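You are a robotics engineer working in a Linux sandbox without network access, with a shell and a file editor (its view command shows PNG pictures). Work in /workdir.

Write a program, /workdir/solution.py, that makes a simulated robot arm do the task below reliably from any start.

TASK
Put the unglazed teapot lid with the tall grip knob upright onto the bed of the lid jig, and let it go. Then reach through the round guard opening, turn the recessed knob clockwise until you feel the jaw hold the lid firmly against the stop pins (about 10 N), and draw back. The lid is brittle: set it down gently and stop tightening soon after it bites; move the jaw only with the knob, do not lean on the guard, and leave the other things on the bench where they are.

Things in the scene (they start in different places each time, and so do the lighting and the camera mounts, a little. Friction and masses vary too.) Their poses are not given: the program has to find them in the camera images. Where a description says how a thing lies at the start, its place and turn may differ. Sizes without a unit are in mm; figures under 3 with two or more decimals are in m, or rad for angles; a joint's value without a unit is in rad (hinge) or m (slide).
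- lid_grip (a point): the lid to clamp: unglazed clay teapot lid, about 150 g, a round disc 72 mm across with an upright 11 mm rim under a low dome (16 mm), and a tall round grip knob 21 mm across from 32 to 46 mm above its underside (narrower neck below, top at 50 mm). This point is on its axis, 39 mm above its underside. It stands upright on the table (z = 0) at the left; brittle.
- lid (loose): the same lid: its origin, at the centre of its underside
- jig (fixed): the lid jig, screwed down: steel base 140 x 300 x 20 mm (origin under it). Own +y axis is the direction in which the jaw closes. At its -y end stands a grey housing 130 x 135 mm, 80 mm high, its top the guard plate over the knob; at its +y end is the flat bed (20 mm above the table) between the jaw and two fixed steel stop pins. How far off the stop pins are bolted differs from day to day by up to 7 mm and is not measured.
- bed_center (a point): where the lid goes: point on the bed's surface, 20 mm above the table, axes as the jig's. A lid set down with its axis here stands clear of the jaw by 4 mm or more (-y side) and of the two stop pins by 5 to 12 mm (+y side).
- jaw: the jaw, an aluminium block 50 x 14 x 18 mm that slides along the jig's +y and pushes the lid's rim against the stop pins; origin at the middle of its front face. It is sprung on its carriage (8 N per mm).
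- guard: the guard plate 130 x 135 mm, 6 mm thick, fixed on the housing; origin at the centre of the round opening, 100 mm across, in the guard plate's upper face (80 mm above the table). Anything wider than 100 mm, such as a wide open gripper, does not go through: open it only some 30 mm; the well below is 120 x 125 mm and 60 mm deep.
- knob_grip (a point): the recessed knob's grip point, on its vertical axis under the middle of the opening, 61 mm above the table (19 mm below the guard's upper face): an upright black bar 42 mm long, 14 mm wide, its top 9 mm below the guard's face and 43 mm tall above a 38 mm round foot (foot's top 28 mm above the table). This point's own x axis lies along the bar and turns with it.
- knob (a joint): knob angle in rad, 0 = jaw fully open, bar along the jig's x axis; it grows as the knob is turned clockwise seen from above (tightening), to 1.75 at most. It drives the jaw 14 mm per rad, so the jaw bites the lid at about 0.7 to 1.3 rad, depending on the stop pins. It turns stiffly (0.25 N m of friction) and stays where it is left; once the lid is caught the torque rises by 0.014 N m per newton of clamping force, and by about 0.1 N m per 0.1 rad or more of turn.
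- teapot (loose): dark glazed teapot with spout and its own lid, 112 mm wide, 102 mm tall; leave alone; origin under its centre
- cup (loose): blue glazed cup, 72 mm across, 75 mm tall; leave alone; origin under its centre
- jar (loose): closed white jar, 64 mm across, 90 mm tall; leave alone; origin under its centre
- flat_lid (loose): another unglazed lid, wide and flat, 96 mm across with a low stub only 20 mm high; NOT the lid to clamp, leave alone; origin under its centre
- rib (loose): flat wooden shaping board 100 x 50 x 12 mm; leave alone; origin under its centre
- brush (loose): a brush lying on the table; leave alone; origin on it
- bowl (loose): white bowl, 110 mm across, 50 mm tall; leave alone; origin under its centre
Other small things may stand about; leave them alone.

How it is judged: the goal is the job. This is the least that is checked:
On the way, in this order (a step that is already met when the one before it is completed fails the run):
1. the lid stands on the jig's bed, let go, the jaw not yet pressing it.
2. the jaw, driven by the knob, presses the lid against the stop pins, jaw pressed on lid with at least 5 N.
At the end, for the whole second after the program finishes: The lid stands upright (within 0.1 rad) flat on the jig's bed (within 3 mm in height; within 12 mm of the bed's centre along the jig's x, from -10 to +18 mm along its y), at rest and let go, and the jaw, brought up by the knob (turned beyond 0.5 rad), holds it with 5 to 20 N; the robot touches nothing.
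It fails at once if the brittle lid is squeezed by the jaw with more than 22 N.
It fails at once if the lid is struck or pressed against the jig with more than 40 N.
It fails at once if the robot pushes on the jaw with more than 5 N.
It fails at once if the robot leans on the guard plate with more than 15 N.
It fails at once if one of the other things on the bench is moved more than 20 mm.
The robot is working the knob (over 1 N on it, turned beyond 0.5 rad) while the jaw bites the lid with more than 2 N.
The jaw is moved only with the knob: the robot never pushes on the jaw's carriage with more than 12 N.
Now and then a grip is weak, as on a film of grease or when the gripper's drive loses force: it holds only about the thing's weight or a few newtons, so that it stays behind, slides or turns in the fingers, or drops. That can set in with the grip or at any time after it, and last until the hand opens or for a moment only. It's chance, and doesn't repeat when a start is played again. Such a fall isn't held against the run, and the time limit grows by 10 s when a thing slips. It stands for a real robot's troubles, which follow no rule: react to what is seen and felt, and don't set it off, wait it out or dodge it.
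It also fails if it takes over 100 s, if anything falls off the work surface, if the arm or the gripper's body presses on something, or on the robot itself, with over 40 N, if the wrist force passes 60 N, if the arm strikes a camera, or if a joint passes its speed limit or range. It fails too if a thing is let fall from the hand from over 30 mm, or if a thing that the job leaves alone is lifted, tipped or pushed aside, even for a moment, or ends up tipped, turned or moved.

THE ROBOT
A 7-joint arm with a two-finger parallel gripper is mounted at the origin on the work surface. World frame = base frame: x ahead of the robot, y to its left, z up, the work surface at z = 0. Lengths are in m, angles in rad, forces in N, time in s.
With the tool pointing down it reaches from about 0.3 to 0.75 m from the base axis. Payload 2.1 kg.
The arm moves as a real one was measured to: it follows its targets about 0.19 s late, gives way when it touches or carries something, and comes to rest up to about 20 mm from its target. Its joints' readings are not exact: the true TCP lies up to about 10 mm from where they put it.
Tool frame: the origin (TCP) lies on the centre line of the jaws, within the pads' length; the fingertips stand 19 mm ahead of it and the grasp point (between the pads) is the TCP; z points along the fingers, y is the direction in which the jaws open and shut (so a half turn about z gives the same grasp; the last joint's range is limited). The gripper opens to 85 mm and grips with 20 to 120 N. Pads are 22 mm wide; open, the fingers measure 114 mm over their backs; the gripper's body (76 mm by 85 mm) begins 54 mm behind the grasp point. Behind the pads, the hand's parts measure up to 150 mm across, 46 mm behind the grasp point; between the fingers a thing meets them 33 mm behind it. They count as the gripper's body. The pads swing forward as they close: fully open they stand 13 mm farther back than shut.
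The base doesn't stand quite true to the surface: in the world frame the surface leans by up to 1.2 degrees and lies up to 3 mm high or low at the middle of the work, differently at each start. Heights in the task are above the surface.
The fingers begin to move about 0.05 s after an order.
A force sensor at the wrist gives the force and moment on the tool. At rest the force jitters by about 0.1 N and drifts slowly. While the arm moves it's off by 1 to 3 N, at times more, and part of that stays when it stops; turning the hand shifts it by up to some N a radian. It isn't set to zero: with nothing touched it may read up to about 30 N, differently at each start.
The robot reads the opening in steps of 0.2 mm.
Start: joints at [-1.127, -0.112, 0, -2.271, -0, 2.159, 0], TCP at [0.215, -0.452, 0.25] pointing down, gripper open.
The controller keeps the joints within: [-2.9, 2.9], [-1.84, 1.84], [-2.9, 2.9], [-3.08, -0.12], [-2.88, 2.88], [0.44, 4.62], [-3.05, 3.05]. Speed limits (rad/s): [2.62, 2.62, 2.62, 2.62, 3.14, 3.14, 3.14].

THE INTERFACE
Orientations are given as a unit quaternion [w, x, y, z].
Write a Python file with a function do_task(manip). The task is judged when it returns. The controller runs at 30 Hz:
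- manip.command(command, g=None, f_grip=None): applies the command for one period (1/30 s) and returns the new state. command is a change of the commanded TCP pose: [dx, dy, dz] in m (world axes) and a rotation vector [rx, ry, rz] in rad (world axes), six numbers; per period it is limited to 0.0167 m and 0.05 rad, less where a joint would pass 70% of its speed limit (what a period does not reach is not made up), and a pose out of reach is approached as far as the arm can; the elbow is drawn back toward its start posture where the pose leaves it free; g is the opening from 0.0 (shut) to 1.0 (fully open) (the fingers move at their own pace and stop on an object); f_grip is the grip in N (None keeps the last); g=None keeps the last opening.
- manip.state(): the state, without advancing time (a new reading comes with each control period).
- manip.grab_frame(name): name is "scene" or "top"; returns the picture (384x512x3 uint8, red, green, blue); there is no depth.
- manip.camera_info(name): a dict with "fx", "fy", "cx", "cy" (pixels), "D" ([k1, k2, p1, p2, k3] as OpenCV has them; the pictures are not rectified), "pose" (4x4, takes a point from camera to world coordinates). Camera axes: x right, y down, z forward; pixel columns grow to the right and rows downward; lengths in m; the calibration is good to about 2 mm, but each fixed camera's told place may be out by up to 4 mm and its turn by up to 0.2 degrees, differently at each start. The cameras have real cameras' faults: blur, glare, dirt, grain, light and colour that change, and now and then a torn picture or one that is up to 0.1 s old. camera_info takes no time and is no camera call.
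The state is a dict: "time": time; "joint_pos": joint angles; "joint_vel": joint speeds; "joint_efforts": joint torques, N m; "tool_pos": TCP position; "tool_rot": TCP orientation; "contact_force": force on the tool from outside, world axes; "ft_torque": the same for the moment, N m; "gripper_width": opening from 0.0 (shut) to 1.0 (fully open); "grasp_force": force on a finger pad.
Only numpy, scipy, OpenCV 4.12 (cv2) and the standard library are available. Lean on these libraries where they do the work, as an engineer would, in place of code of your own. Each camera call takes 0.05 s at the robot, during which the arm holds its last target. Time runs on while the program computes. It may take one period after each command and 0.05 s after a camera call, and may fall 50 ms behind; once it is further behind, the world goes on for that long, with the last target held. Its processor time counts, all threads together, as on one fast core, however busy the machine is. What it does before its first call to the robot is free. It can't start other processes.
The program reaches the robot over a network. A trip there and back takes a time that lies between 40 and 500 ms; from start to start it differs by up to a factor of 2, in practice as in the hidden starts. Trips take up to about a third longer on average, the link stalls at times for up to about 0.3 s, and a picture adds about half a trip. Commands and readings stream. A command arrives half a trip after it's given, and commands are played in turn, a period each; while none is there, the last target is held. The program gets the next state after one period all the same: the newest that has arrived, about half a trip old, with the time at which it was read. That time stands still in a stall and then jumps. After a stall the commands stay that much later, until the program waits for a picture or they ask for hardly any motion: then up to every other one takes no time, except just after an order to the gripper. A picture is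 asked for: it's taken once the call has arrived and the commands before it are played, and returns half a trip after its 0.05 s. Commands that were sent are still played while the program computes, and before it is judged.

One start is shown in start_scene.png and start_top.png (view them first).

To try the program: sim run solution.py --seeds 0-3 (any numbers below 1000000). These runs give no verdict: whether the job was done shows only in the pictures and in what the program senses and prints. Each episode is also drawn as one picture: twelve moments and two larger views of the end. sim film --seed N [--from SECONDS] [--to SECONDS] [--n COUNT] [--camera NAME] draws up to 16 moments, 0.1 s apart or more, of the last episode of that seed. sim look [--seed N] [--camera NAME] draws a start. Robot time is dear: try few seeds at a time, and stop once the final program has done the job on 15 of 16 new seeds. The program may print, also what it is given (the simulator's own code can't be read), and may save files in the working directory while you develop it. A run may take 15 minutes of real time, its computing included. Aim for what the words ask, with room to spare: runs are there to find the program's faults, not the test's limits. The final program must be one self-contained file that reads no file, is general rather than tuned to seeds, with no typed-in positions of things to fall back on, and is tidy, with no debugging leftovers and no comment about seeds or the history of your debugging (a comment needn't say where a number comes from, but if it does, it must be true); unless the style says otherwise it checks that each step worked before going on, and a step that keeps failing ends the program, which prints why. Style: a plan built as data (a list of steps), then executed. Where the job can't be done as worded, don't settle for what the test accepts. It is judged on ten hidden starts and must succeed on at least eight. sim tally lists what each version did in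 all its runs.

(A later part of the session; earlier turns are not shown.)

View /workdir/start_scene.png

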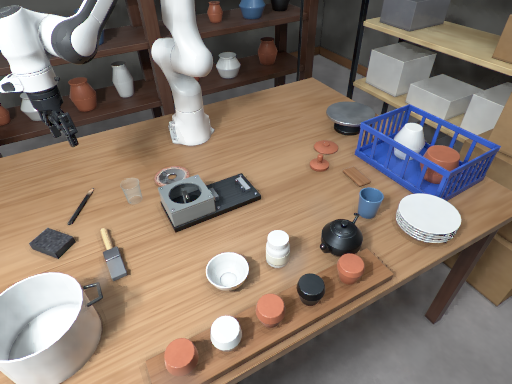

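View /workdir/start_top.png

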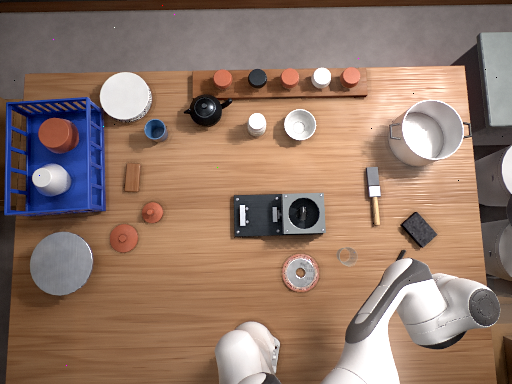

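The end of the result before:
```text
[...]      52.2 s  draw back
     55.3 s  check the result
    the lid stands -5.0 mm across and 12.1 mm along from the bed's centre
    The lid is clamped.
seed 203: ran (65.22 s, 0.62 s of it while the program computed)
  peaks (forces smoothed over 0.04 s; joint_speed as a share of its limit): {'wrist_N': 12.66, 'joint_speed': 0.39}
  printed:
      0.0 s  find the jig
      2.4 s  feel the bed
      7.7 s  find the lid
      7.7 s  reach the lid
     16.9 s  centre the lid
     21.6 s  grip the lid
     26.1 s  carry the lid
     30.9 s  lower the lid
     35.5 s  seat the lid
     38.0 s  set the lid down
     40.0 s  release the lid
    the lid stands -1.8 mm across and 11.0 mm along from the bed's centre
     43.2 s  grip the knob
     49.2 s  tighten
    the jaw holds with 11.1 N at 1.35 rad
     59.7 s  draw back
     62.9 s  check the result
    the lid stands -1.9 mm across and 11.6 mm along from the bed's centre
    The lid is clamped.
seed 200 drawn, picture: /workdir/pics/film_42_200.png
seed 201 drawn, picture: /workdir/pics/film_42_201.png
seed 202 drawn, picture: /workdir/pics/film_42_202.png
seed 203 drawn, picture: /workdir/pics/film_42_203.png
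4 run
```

```bash
cd /workdir; wc solution.py; grep -oE "^ *(def|class) \w+" solution.py | sort | uniq -d; sed -n 60,365p solution.py; cat > dev/ends.py <<'E'
import cv2,numpy as np,glob,sys,os
T=[]
for s in sys.argv[1:]:
    im=cv2.imread(max(glob.glob(f'/workdir/pics/film_*_{s}.png'),key=os.path.getmtime))[675:]
    T.append(np.vstack([cv2.resize(im[120:330,210:430],(384,366),interpolation=2),cv2.resize(im[170:340,740:980],(384,272),interpolation=2)]))
cv2.imwrite('/workdir/z.png',np.vstack([np.hstack(T[i:i+4]) for i in range(0,len(T),4)]))
E
python3 dev/ends.py 200 201 202 203
```

View /workdir/z.png

```text
  865  4860 41011 solution.py
    def __init__
    def outline
    def pose
class Frame:
    """A rigid pose."""

    def __init__(self, pos, rot):
        self.pos, self.rot = np.array(pos, float), rot

    def out(self, points):
        return self.rot.apply(points) + self.pos

    def into(self, points):
        return self.rot.inv().apply(points - self.pos)

    @property
    def yaw(self):
        return self.rot.as_euler("ZYX")[0]


def turn(yaw):
    return Rotation.from_rotvec(UP * yaw)


def at_height(point, z):
    return np.array([point[0], point[1], z])


def wrap(angle, period=2 * np.pi):
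    return (angle + period / 2) % period - period / 2


# ---------------------------------------------------------------- vision

class View:
    """A few pictures averaged, stray pixels left out, with the camera's calibration."""

    def __init__(self, info, frames):
        frames = np.float32(frames)
        middle = np.median(frames, axis=0)
        self.image = np.clip(frames, middle - 20, middle + 20).mean(axis=0)
        self.K = np.array([[info["fx"], 0, info["cx"]], [0, info["fy"], info["cy"]], [0, 0, 1.0]])
        self.D = np.asarray(info["D"], float)
        pose = np.asarray(info["pose"])
        self.eye, self.axes = pose[:3, 3], pose[:3, :3]
        self.red, green, self.blue = cv2.split(self.image)
        excess, total = (cv2.GaussianBlur(layer, (0, 0), 0.6) for layer in (self.red - green, self.red + green))
        self.redness = excess / (total + 100)

    def project(self, points):
        local = (np.reshape(points, (-1, 3)) - self.eye) @ self.axes
        if self.D.any():
            pixels = cv2.projectPoints(local, np.zeros(3), np.zeros(3), self.K, self.D)[0]
        else:
            pixels = (local / local[:, 2:]) @ self.K[:2].T
        return pixels.reshape(np.shape(points)[:-1] + (2,))

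    def sample(self, layer, points):
        pixels = self.project(points)
        return map_coordinates(layer, [pixels[..., 1], pixels[..., 0]], order=1, mode="nearest")


def bench_grid(z, step):
    """World points on a level plane that covers the arm's reach."""
    x, y = np.mgrid[0.1:0.9:step, -0.6:0.6:step]
    return np.dstack([x, y, np.full_like(x, z)])


def within_reach(points):
    return np.abs(np.hypot(points[..., 0], points[..., 1]) - 0.53) < 0.25


def circle(radius, z, count):
    """Points on a level circle, and their outward directions."""
    angle = np.linspace(0, 2 * np.pi, count, endpoint=False)
    outward = np.c_[np.cos(angle), np.sin(angle), 0 * angle]
    return radius * outward + UP * z, outward


def rectangle(box, spacing=0.006):
    """Points along the top edges of a box, and their outward directions."""
    points, outward = [], []
    for axis in (0, 1):
        run = np.arange(box[0, 1 - axis] + 0.006, box[1, 1 - axis] - 0.005, spacing)
        for side in (0, 1):
            edge = np.tile(box[1], (len(run), 1))
            edge[:, axis], edge[:, 1 - axis] = box[side, axis], run
            points.append(edge)
            outward.append(np.tile(np.eye(3)[axis] * (2 * side - 1), (len(run), 1)))
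    return np.concatenate(points), np.concatenate(outward)


def over(box, points, margin=0.0):
    """Which points lie within the box's footprint."""
    return np.all((points[..., :2] > box[0, :2] - margin) & (points[..., :2] < box[1, :2] + margin), axis=-1)


def behind_housing(points, eye):
    """Which points the housing hides from the eye, or nearly so (jig frame)."""
    ends = ((HOUSING + [[-0.004], [0.004]])[:, None] - points) / (eye - points)
    return np.maximum(ends.min(axis=0).max(axis=1), 0.0) < ends.max(axis=0).min(axis=1)


def facing(points, outward, eye):
    """Cosine between each outward direction and the line to the eye."""
    rays = eye - points
    return np.sum(rays * outward, axis=1) / np.linalg.norm(rays, axis=1)


def find_edges(layer, pixels, normals, reach):
    """Along each normal, the offset in pixels at which the layer falls fastest, and by how much."""
    offsets = np.arange(-reach - 0.75, reach + 0.76, 0.25)
    along = normals[:, ::-1] * [1, -1]
    profile = 0.0
    for side in (-1.0, 0.0, 1.0):
        at = (pixels + side * along)[:, None] + offsets[:, None] * normals[:, None]
        profile = profile + map_coordinates(layer, [at[..., 1], at[..., 0]], order=1, mode="nearest") / 3
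    fall, offsets = profile[:, :-6] - profile[:, 6:], offsets[3:-3]
    peak = fall.max(axis=1)
    near = np.abs(offsets - offsets[fall.argmax(axis=1), None]) < 1.3
    weight = np.clip(fall - 0.6 * peak[:, None], 0, None) * near + 1e-12
    return weight @ offsets / weight.sum(axis=1), peak


def fit_outline(view, outline, spread, reaches):
    """Fit a model's parameters, which start at zero and vary by about `spread`, to the edges in a view.

    outline(params) gives groups of (layer, points, outward directions, trust); the layer falls outward.
    Returns the parameters and the share of the trusted outline that lies on an edge.
    """
    spread = np.asarray(spread, float)
    params = np.zeros(len(spread))
    for reach in reaches:
        found = []
        for layer, points, outward, trust in outline(params):
            pixels = view.project(points)
            tangent = view.project(points + 1e-3 * np.cross(UP, outward)) - pixels
            normals = tangent[:, ::-1] * [1, -1] / np.linalg.norm(tangent, axis=1, keepdims=True)
            normals *= np.sign(np.sum(normals * (view.project(points + 1e-3 * outward) - pixels), axis=1))[:, None]
            offset, strength = find_edges(layer, pixels, normals, reach)
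            typical = max(np.median(strength[trust > 0]), 1e-6) if trust.any() else 1.0
            found.append((pixels + offset[:, None] * normals, normals, np.clip(strength / typical, 0, 1), trust))
        edges, normals, strength, trust = map(np.concatenate, zip(*found))

        def misfit(p):
            points = np.concatenate([group[1] for group in outline(p)])
            return np.sum((view.project(points) - edges) * normals, axis=1)

        params = least_squares(lambda p: np.r_[misfit(p) * strength * trust, 0.3 * p / spread], params,
                               bounds=(-3 * spread, 3 * spread), x_scale=spread, loss="soft_l1", f_scale=0.25,
                               max_nfev=12).x
    return params, np.average((np.abs(misfit(params)) < 0.8) & (strength > 0.3), weights=trust)


def peaks(score, spacing, count):
    """Indices of the highest local maxima of a map."""
    found = np.argwhere((score == maximum_filter(score, spacing)) & (score > 0))
    return [tuple(index) for index in found[np.argsort(-score[tuple(found.T)])[:count]]]


def search_jig(view):
    """Likely poses of the jig: an evenly bright ring around a dark opening, next to a dark bed."""
    step = 0.004
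    grid = bench_grid(GUARD_Z, step)
    blue = np.sqrt(view.sample(view.blue, grid))
    radius = np.hypot(*np.mgrid[-16:17, -16:17]) * step
    ring, hole = np.abs(radius - OPENING_R - 0.008) < 0.004, np.abs(radius - OPENING_R + 0.012) < 0.008
    bright, dark, squares = (cv2.filter2D(layer, -1, np.float32(mask / mask.sum()))
                             for layer, mask in ((blue, ring), (blue, hole), (blue ** 2, ring)))
    score = (bright - dark) / (np.sqrt(np.abs(squares - bright ** 2)) + 0.2) * within_reach(grid)
    bed, outward = rectangle(BASE)
    bed, outward = bed[bed[:, 1] > HOUSING[1, 1]], outward[bed[:, 1] > HOUSING[1, 1]]

    def bed_contrast(pose):
        outside, inside = (view.sample(view.red, pose.out(bed + gap * outward)) for gap in (0.008, -0.008))
        return np.mean(np.tanh((outside - inside) / 30))

    yaws = np.arange(-np.pi, np.pi, 0.05)
    return [max((Frame(at_height(grid[peak], 0.0), turn(yaw)) for yaw in yaws), key=bed_contrast)
            for peak in peaks(score, 15, 4)]


def fit_jig(view, guess):
    """The jig's pose as this camera sees it, from the outlines of opening, guard plate, base and jaw."""
    eye = guess.into(view.eye)
    hole, plate, base, jaw = circle(OPENING_R, GUARD_Z, 48), rectangle(HOUSING), rectangle(BASE), rectangle(JAW, 0.003)
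    base[0][facing(*base, eye) > 0, 2] = 0.0
    # An edge with a side face showing next to it is trusted less. The last entry: is the inside bright?
    groups = [(-view.blue, *hole, 1.0 * (facing(*hole, eye) > -0.1), -1),
              (view.blue, *plate, np.where(facing(*plate, eye) < 0.03, 1.0, 0.25), 1),
              (0.5 * view.blue - view.red, *base, 1.0 * ~behind_housing(base[0], eye), -1),
              (view.blue, *jaw, 1.0 * ((facing(*jaw, eye) < 0.03) & ~behind_housing(jaw[0], eye)), 1)]

    def pose(p):
        return Frame(guess.pos + p[:3], Rotation.from_rotvec(p[3:6]) * guess.rot)

    def outline(p):
        frame = pose(p)
        return [(layer, frame.out(points + bright * p[6] * outward), frame.rot.apply(outward), trust)
                for layer, points, outward, trust, bright in groups]

    params, quality = fit_outline(view, outline, [0.02, 0.02, 0.004, 0.008, 0.008, 0.1, 0.0005], (5, 3, 1.5, 1.5))
    return pose(params), quality


def search_lid(top, jig_top, scene, jig_scene):
    """Likely places (jig frame) of a red disc of the lid's size, on the table or the jig, by both cameras."""
    step = 0.003
    grid = bench_grid(0.0, step)
    places = jig_top.into(grid.reshape(-1, 3))
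    places[:, 2] = LID_RIM / 2 + BED_Z * over(BASE, places)
    u, v = np.mgrid[-16:17, -16:17] * step
    radius, sector = np.hypot(u, v), np.floor(np.arctan2(v, u) * 4 / np.pi) % 8
    inner, outer = (radius > 0.018) & (radius < LID_R - 0.002), (radius > LID_R + 0.003) & (radius < 0.047)

    def discs(view, jig):
        redness = view.sample(view.redness, jig.out(places)).reshape(grid.shape[:2])
        redness = np.maximum(redness, np.median(redness))
        rings = [(inner & (sector == k), outer & (sector == k)) for k in range(8)]
        contrast = [cv2.filter2D(redness, -1, np.float32(a / a.sum() - b / b.sum())) for a, b in rings]
        return np.sort(np.clip(contrast, 0, None), axis=0)[:5].mean(axis=0)

    # The side view places things less surely, so it only has to agree roughly.
    score = (discs(top, jig_top) + maximum_filter(discs(scene, jig_scene), 9)) * within_reach(grid)
    return [places.reshape(grid.shape)[peak] for peak in peaks(score, 21, 3)]


def fit_lid(view, jig, guess, held=False):
    """The centre of the upright lid's underside at the guess's height (jig frame), from its rim's outline."""
    eye = jig.into(view.eye)
    rim, outward = circle(LID_R, LID_RIM, 48)
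    toward = facing(guess + rim, outward, eye)
    rim[toward > 0, 2] = 0.0
    trust = 1.0 * (~behind_housing(guess + rim, eye) & (toward > (-0.25 if held else -0.6)))
    if trust.sum() < 8:
        return guess, 0.0

    def contrast(centres):
        """Redness just inside the rim less that just outside, around each centre."""
        ring = centres[:, None] + rim[trust > 0]
        inside, outside = (np.mean([view.sample(view.redness, jig.out((ring + d * outward[trust > 0]).reshape(-1, 3)))
                                    for d in side * np.array([0.003, 0.007])], axis=0) for side in (-1, 1))
        return (inside - outside).reshape(len(centres), -1)

    trials = guess + np.mgrid[-0.03:0.031:0.002, -0.03:0.031:0.002, 0:1].reshape(3, -1).T
    rough = trials[np.clip(contrast(trials), 0, None).mean(axis=1).argmax()]

    def outline(p):
        points = rough + [p[0], p[1], 0] + rim + p[2] * outward
        return [(view.redness, jig.out(points), jig.rot.apply(outward), trust)]

    params, quality = fit_outline(view, outline, [0.01, 0.01, 0.0005], (2, 1.5))
    centre = rough + [params[0], params[1], 0]
    return centre, quality * (np.percentile(contrast(centre[None]), 65) > 0.015)


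def locate_lid(top, jig_top, scene, jig_scene):
    """The centre and slope of the lid's underside (jig frame): the likely place whose outline fits best."""
    found = []
    for centre in search_lid(top, jig_top, scene, jig_scene):
        for _ in range(2):
            centre[2], slope = resting_plane(centre)
            centre, quality = fit_lid(top, jig_top, centre)
        side_quality = fit_lid(scene, jig_scene, centre)[1]
        found.append((quality + 0.5 * side_quality, centre, slope))
    quality, centre, slope = max(found, key=lambda entry: entry[0], default=(0.0, None, None))
    if quality < 0.95:
        raise Failure("the lid is not seen standing on the bench")
    return centre, slope


def resting_plane(centre):
    """Height and slope of the lid's underside when it lies at this place on or beside the jig (jig frame)."""
    offsets = np.concatenate([circle(r, 0.0, 36)[0] for r in np.linspace(0.004, LID_R - 0.003, 8)])
    floor = np.max([over(box, centre + offsets) * box[1, 2] for box in (BASE, HOUSING, JAW, STOPS)], axis=0)
    plane = linprog([1, 0, 0], A_ub=-np.c_[np.ones(len(offsets)), offsets[:, :2]], b_ub=-floor, bounds=(None, None)).x
    return plane[0], plane[1:]


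def tall_things(view, jig):
    """A search tree over the places that show neither wood, clay nor the jig."""
    grid = bench_grid(0.05, 0.004)
    warmth = cv2.GaussianBlur(view.sample((view.red - view.blue) / (view.red + view.blue + 30.0), grid), (0, 0), 1.0)
    mask = cv2.morphologyEx(np.uint8(warmth < 0.35 * np.median(warmth)), cv2.MORPH_OPEN, np.ones((2, 2)))
    points = grid[mask > 0]
    return cKDTree(points[~over(BASE, jig.into(points), 0.02), :2])


# ---------------------------------------------------------------- the arm

SERVO, SERVO_LEVEL, HOLD = (1, 1, 1), (1, 1, 0), (0, 0, 0)    # the axes along which the arm's trim is adjusted


class Arm:
    """Moves the TCP, pointing down, and trims its target so that the measured pose follows the goal."""

    FRICTION_LEAD = 0.003     # the target runs this far ahead of the goal, against the joints' friction
    RADIAL_DRIFT = 0.0035     # friction sends a rising hand this far outward, a sinking one inward
    MAX_TRIM = 0.025

    def __init__(self, manip):
        self.manip = manip
        self.state = manip.state()
        self.target = self.pose
        self.goal, self.yaw = self.pose.pos, self.pose.yaw
        self.trim, self.lead = np.zeros(3), np.zeros(3)
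        self.opening, self.grip = FULL_OPENING, 20.0
        self.lag = 0.4              # from an order to the reading that shows it
        self.goals = deque([self.goal], maxlen=60)
```

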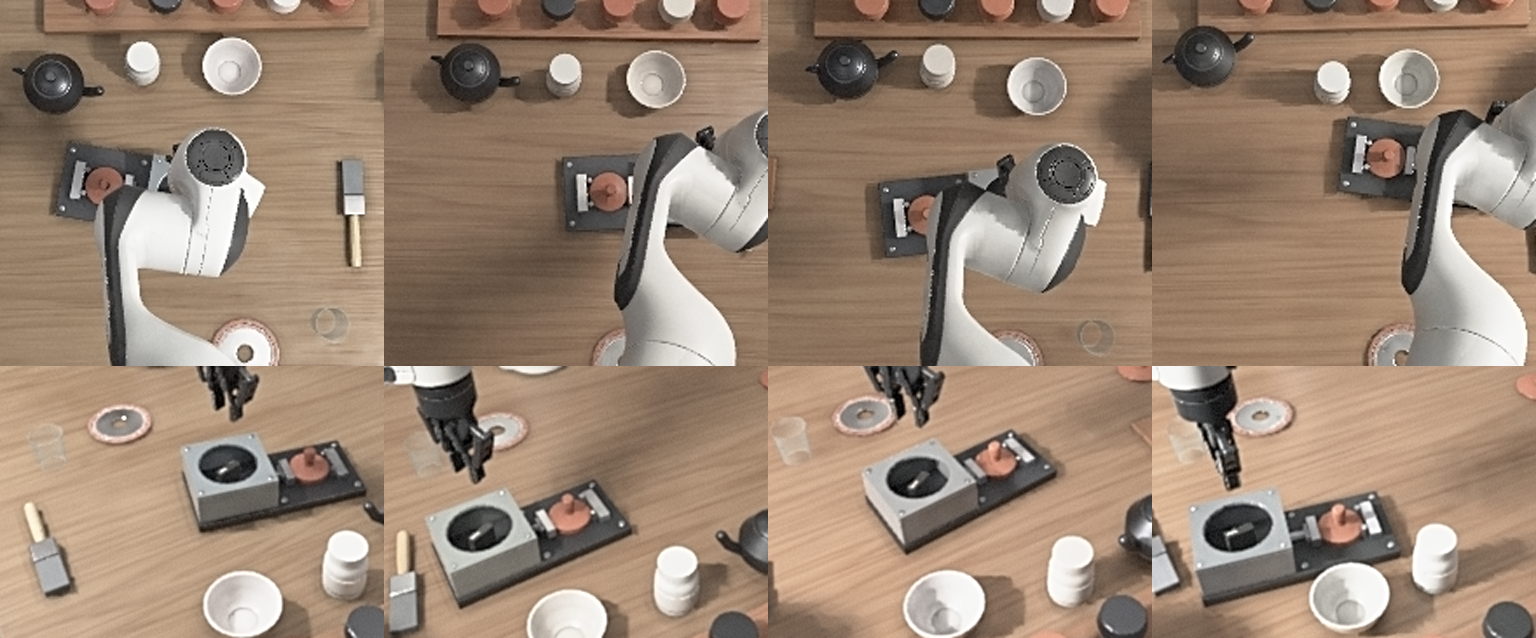

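```bash
cd /workdir; for r in 204-207 208-211 212-215; do sim run solution.py --seeds $r | grep -vE "^ +[0-9.]+ s  |printed|drawn"; done; python3 dev/ends.py $(seq 204 211); cp z.png s.png; python3 dev/ends.py $(seq 212 215)
```

View /workdir/s.png

View /workdir/z.png

```text
seed 204: ran (57.58 s, 0.42 s of it while the program computed)
  peaks (forces smoothed over 0.04 s; joint_speed as a share of its limit): {'wrist_N': 13.28, 'joint_speed': 0.39}
    the lid stands -0.7 mm across and 5.4 mm along from the bed's centre
    the jaw holds with 10.8 N at 0.99 rad
    the lid stands -0.9 mm across and 6.2 mm along from the bed's centre
    The lid is clamped.
seed 205: ran (55.88 s, 0.38 s of it while the program computed)
  peaks (forces smoothed over 0.04 s; joint_speed as a share of its limit): {'wrist_N': 12.32, 'joint_speed': 0.39}
    the lid stands -1.3 mm across and 5.5 mm along from the bed's centre
    the jaw holds with 10.3 N at 0.97 rad
    the lid stands -1.0 mm across and 5.9 mm along from the bed's centre
    The lid is clamped.
seed 206: ran (59.83 s, 0.46 s of it while the program computed)
  peaks (forces smoothed over 0.04 s; joint_speed as a share of its limit): {'wrist_N': 13.48, 'joint_speed': 0.41}
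    the lid stands -0.8 mm across and 10.5 mm along from the bed's centre
    the jaw holds with 10.9 N at 1.31 rad
    the lid stands -0.9 mm across and 11.3 mm along from the bed's centre
    The lid is clamped.
seed 207: ran (59.83 s, 0.45 s of it while the program computed)
  peaks (forces smoothed over 0.04 s; joint_speed as a share of its limit): {'wrist_N': 18.79, 'joint_speed': 0.41}
    the lid stands 0.6 mm across and 6.9 mm along from the bed's centre
    the jaw holds with 10.5 N at 1.11 rad
    the lid stands 1.5 mm across and 7.9 mm along from the bed's centre
    The lid is clamped.
4 run
seed 208: ran (61.18 s, 0.45 s of it while the program computed)
  peaks (forces smoothed over 0.04 s; joint_speed as a share of its limit): {'wrist_N': 12.79, 'joint_speed': 0.41}
    the lid stands -2.3 mm across and 10.7 mm along from the bed's centre
    the jaw holds with 10.5 N at 1.27 rad
    the lid stands -2.5 mm across and 12.0 mm along from the bed's centre
    The lid is clamped.
seed 209: ran (64.5 s, 0.52 s of it while the program computed)
  peaks (forces smoothed over 0.04 s; joint_speed as a share of its limit): {'wrist_N': 13.18, 'joint_speed': 0.42}
    the lid stands -6.7 mm across and 9.5 mm along from the bed's centre
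    the jaw holds with 10.9 N at 1.26 rad
    the lid stands -6.1 mm across and 10.0 mm along from the bed's centre
    The lid is clamped.
seed 210: ran (86.39 s, 0.46 s of it while the program computed)
  peaks (forces smoothed over 0.04 s; joint_speed as a share of its limit): {'wrist_N': 11.83, 'joint_speed': 0.4}
    'lower the lid' failed: the lid met something above the bed
    the lid stands -1.4 mm across and 6.2 mm along from the bed's centre
    the jaw holds with 10.7 N at 1.09 rad
    the lid stands -1.0 mm across and 7.9 mm along from the bed's centre
    The lid is clamped.
seed 211: ran (62.77 s, 0.53 s of it while the program computed)
  peaks (forces smoothed over 0.04 s; joint_speed as a share of its limit): {'wrist_N': 14.29, 'joint_speed': 0.4}
    the lid stands -1.2 mm across and 11.3 mm along from the bed's centre
    the jaw holds with 10.7 N at 1.39 rad
    the lid stands -0.9 mm across and 11.7 mm along from the bed's centre
    The lid is clamped.
4 run
seed 212: ran (58.29 s, 0.45 s of it while the program computed)
  peaks (forces smoothed over 0.04 s; joint_speed as a share of its limit): {'wrist_N': 11.14, 'joint_speed': 0.46}
    the lid stands -1.7 mm across and 5.6 mm along from the bed's centre
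    the jaw holds with 11.0 N at 0.96 rad
    the lid stands -1.5 mm across and 6.1 mm along from the bed's centre
    The lid is clamped.
seed 213: ran (63.71 s, 0.69 s of it while the program computed)
  peaks (forces smoothed over 0.04 s; joint_speed as a share of its limit): {'wrist_N': 12.04, 'joint_speed': 0.4}
    the lid stands -2.6 mm across and 10.0 mm along from the bed's centre
    the jaw holds with 11.0 N at 1.31 rad
    the lid stands -2.7 mm across and 11.8 mm along from the bed's centre
    The lid is clamped.
seed 214: ran (61.86 s, 0.47 s of it while the program computed)
  peaks (forces smoothed over 0.04 s; joint_speed as a share of its limit): {'wrist_N': 10.89, 'joint_speed': 0.41}
    the lid stands -3.3 mm across and 7.8 mm along from the bed's centre
    the jaw holds with 11.1 N at 1.04 rad
    the lid stands -3.7 mm across and 8.5 mm along from the bed's centre
    The lid is clamped.
seed 215: ran (58.26 s, 0.46 s of it while the program computed)
  peaks (forces smoothed over 0.04 s; joint_speed as a share of its limit): {'wrist_N': 12.51, 'joint_speed': 0.4}
    the lid stands -4.0 mm across and 7.4 mm along from the bed's centre
    the jaw holds with 10.7 N at 0.94 rad
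    the lid stands -3.9 mm across and 8.1 mm along from the bed's centre
    The lid is clamped.
4 run
```

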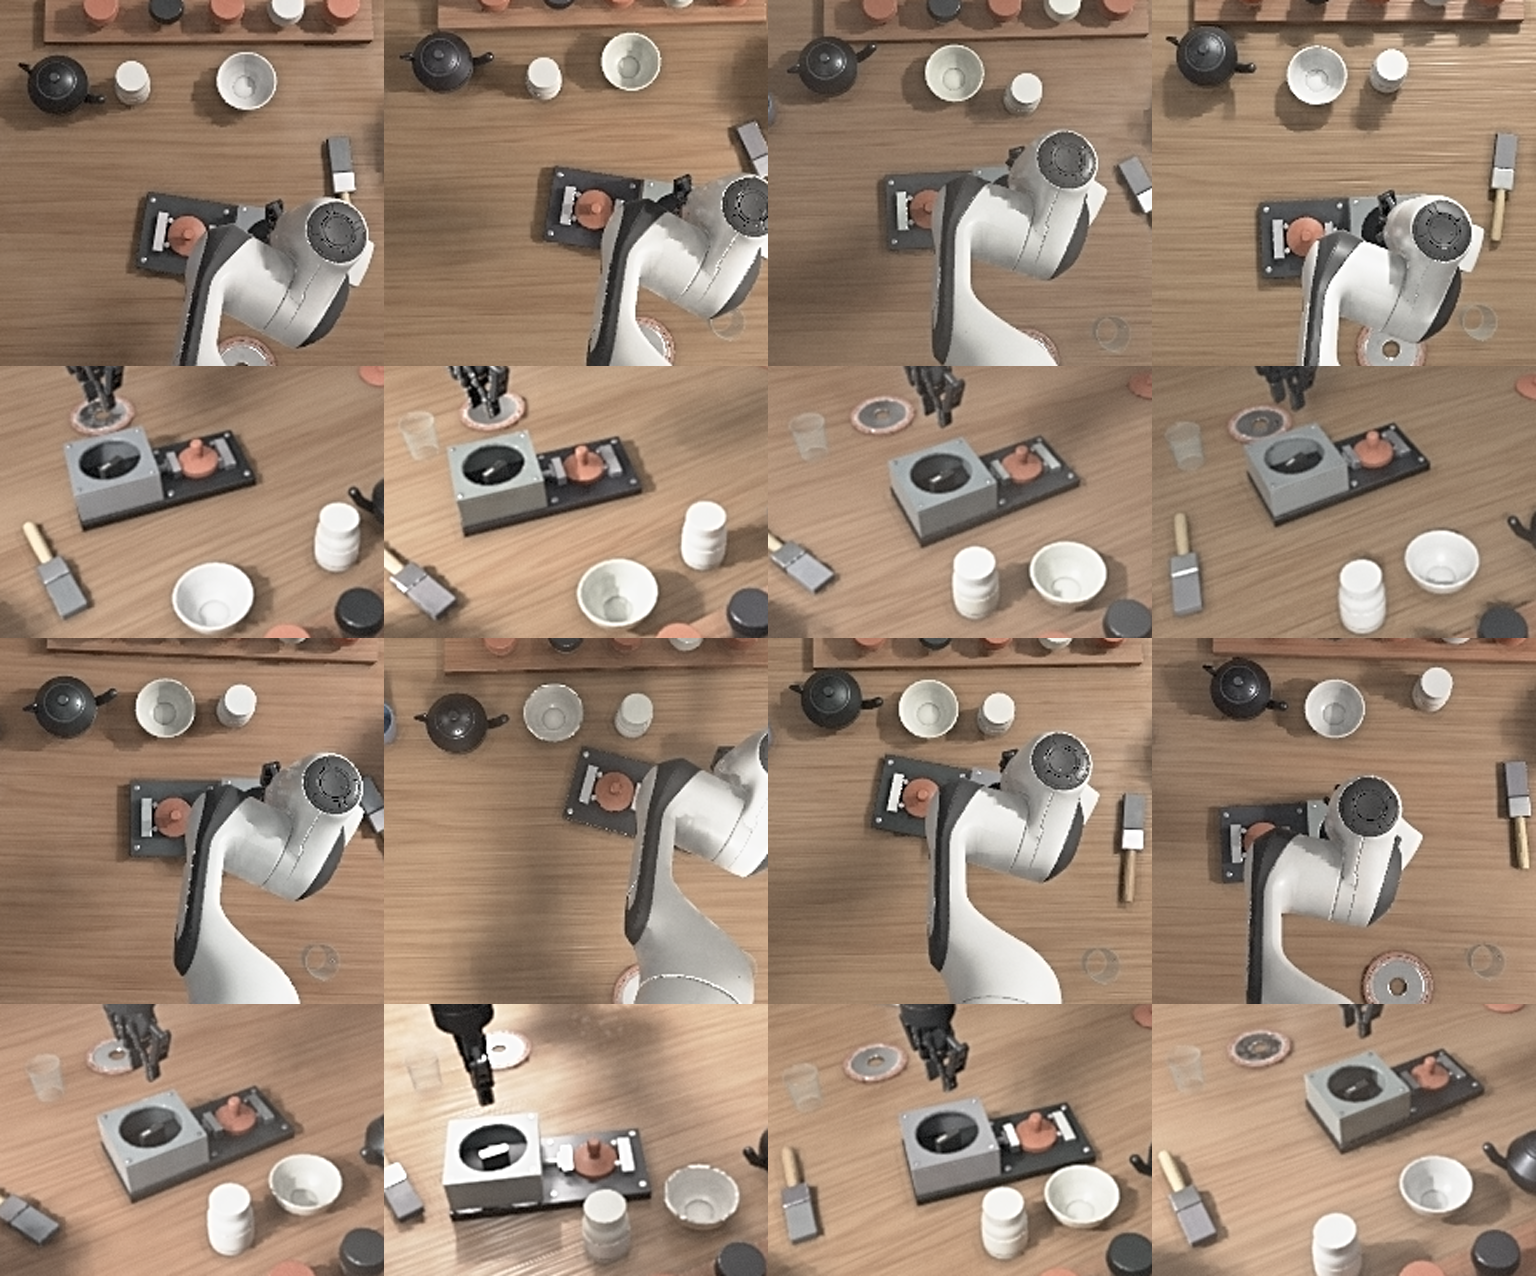

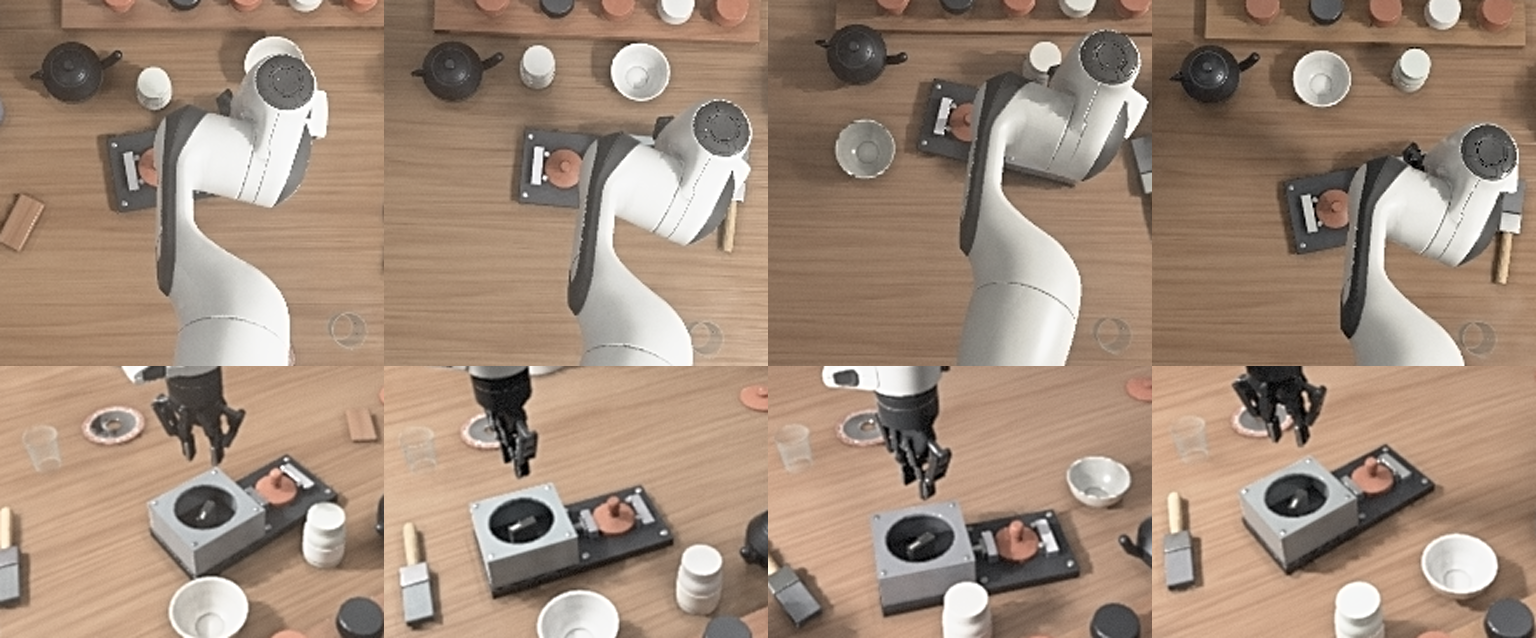

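```bash
cd /workdir; sim film --seed 210 --from 24 --to 36 --n 12; python3 - <<'E'
import cv2,numpy as np,glob,os
T=[]
for s in range(200,216):
    im=cv2.imread(max(glob.glob(f'pics/film_*_{s}.png'),key=os.path.getmtime))
    a,b=[cv2.cvtColor(x,6) for x in (im[0:225,0:300],im[450:675,900:1200])]
    T.append(cv2.resize(np.dstack([a,b,b])[40:200,60:290],(384,267),interpolation=2))
cv2.imwrite('z.png',np.vstack([np.hstack(T[i:i+4]) for i in range(0,16,4)]))
E
sim tally; ls pics | grep part
```

View /workdir/z.png

View /workdir/pics/part_3_210.png

```text
picture: /workdir/pics/part_3_210.png
versions 1-1: 1 runs
version 2, probe.py: 15 runs, on seeds 1-5,116,118-119,123,126,128,132-133,138,146; peak wrist force 0 N, highest fall 0 mm, largest shift of a thing to be left alone 0 mm
version 3, exp1.py: 1 runs, on seeds 3; peak wrist force 11 N, highest fall 0 mm, largest shift of a thing to be left alone 0 mm
version 4, rec.py: 1 runs, on seeds 3; peak wrist force 12 N, highest fall 0 mm, largest shift of a thing to be left alone 0 mm
version 5, rec.py: 4 runs, on seeds 0-2,5; peak wrist force 60 N, highest fall 0 mm, largest shift of a thing to be left alone 0 mm
version 6, rec.py: 1 runs, on seeds 5; peak wrist force 11 N, highest fall 0 mm, largest shift of a thing to be left alone 0 mm
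version 7, rec.py: 3 runs, on seeds 5-7; peak wrist force 12 N, highest fall 0 mm, largest shift of a thing to be left alone 0 mm
version 8, rec.py: 3 runs, on seeds 0-2; peak wrist force 15 N, highest fall 28 mm, largest shift of a thing to be left alone 0 mm
version 9, rec.py: 3 runs, on seeds 1,8-9; peak wrist force 13 N, highest fall 0 mm, largest shift of a thing to be left alone 0 mm
version 10, rec.py: 2 runs, on seeds 118,123; peak wrist force 14 N, highest fall 0 mm, largest shift of a thing to be left alone 0 mm
version 11, rec.py: 2 runs, on seeds 133,146; peak wrist force 12 N, highest fall 0 mm, largest shift of a thing to be left alone 0 mm
version 12, rec.py: 2 runs, on seeds 119,128; peak wrist force 13 N, highest fall 12 mm, largest shift of a thing to be left alone 0 mm
version 13, solution.py as it stands: 16 runs, on seeds 200-215; peak wrist force 19 N, highest fall 0 mm, largest shift of a thing to be left alone 0 mm
part_0_5.png
part_1_5.png
part_2_128.png
part_3_210.png
```

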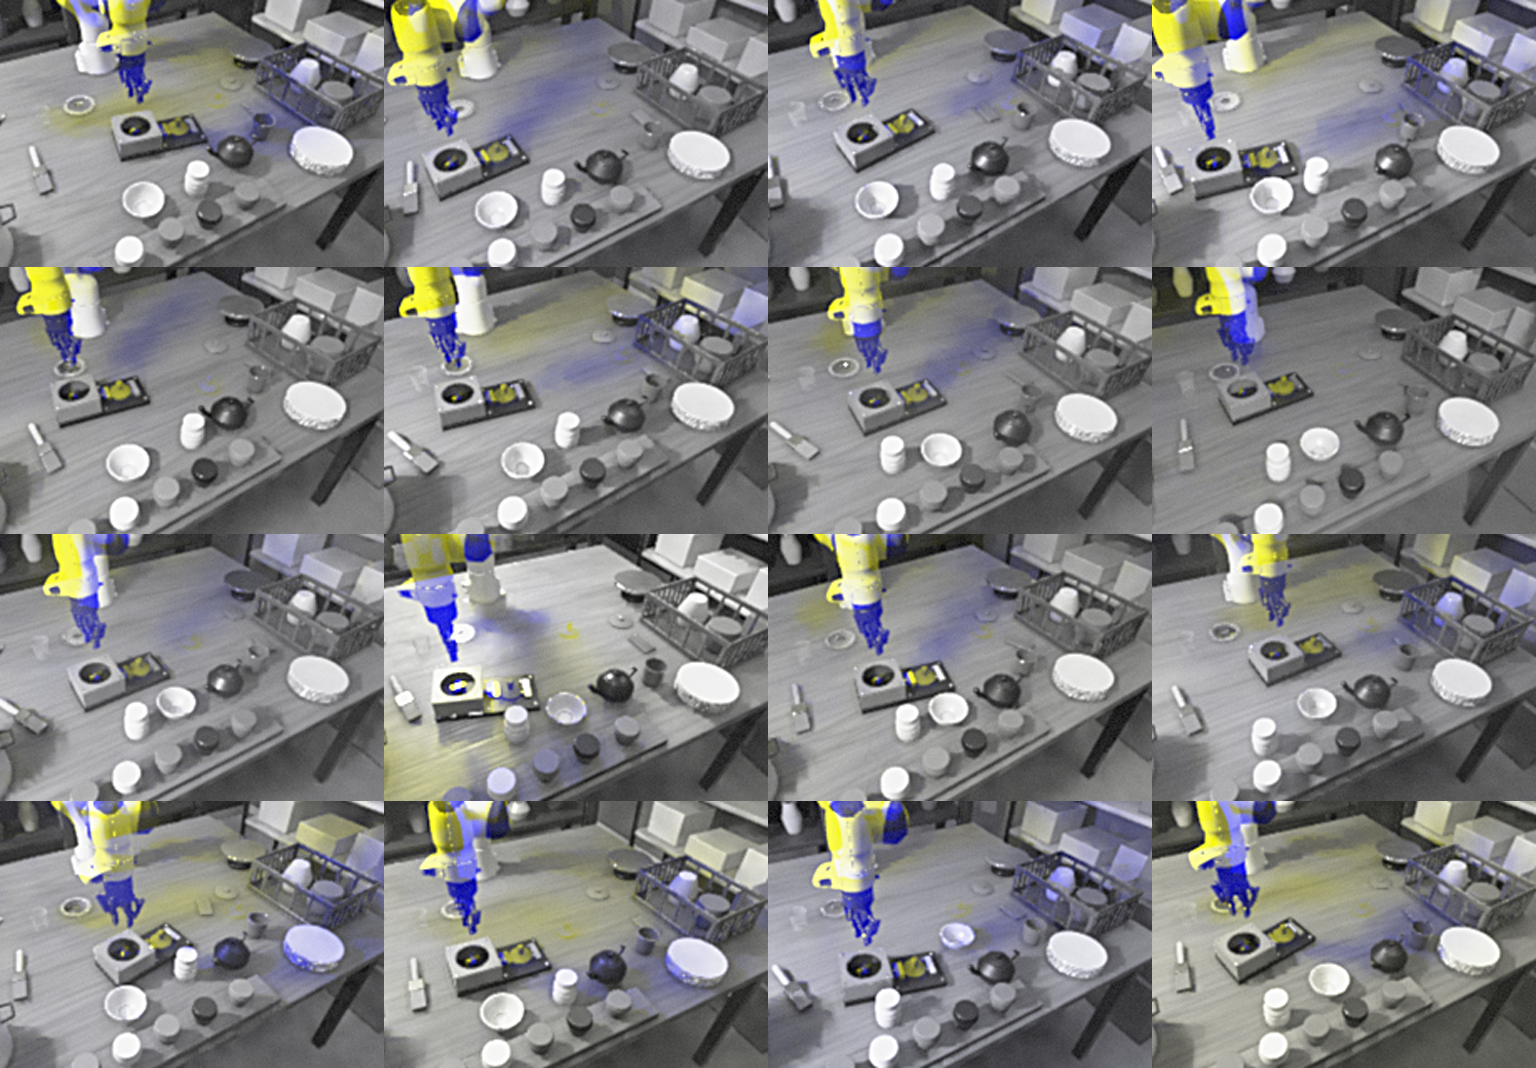

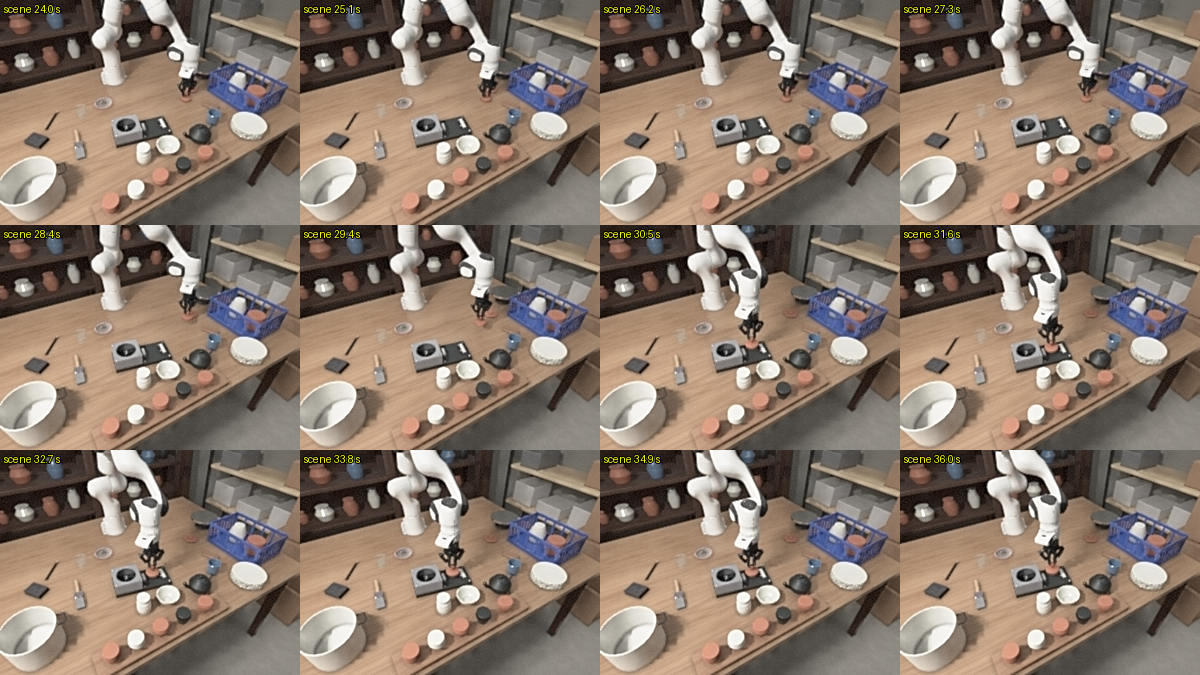

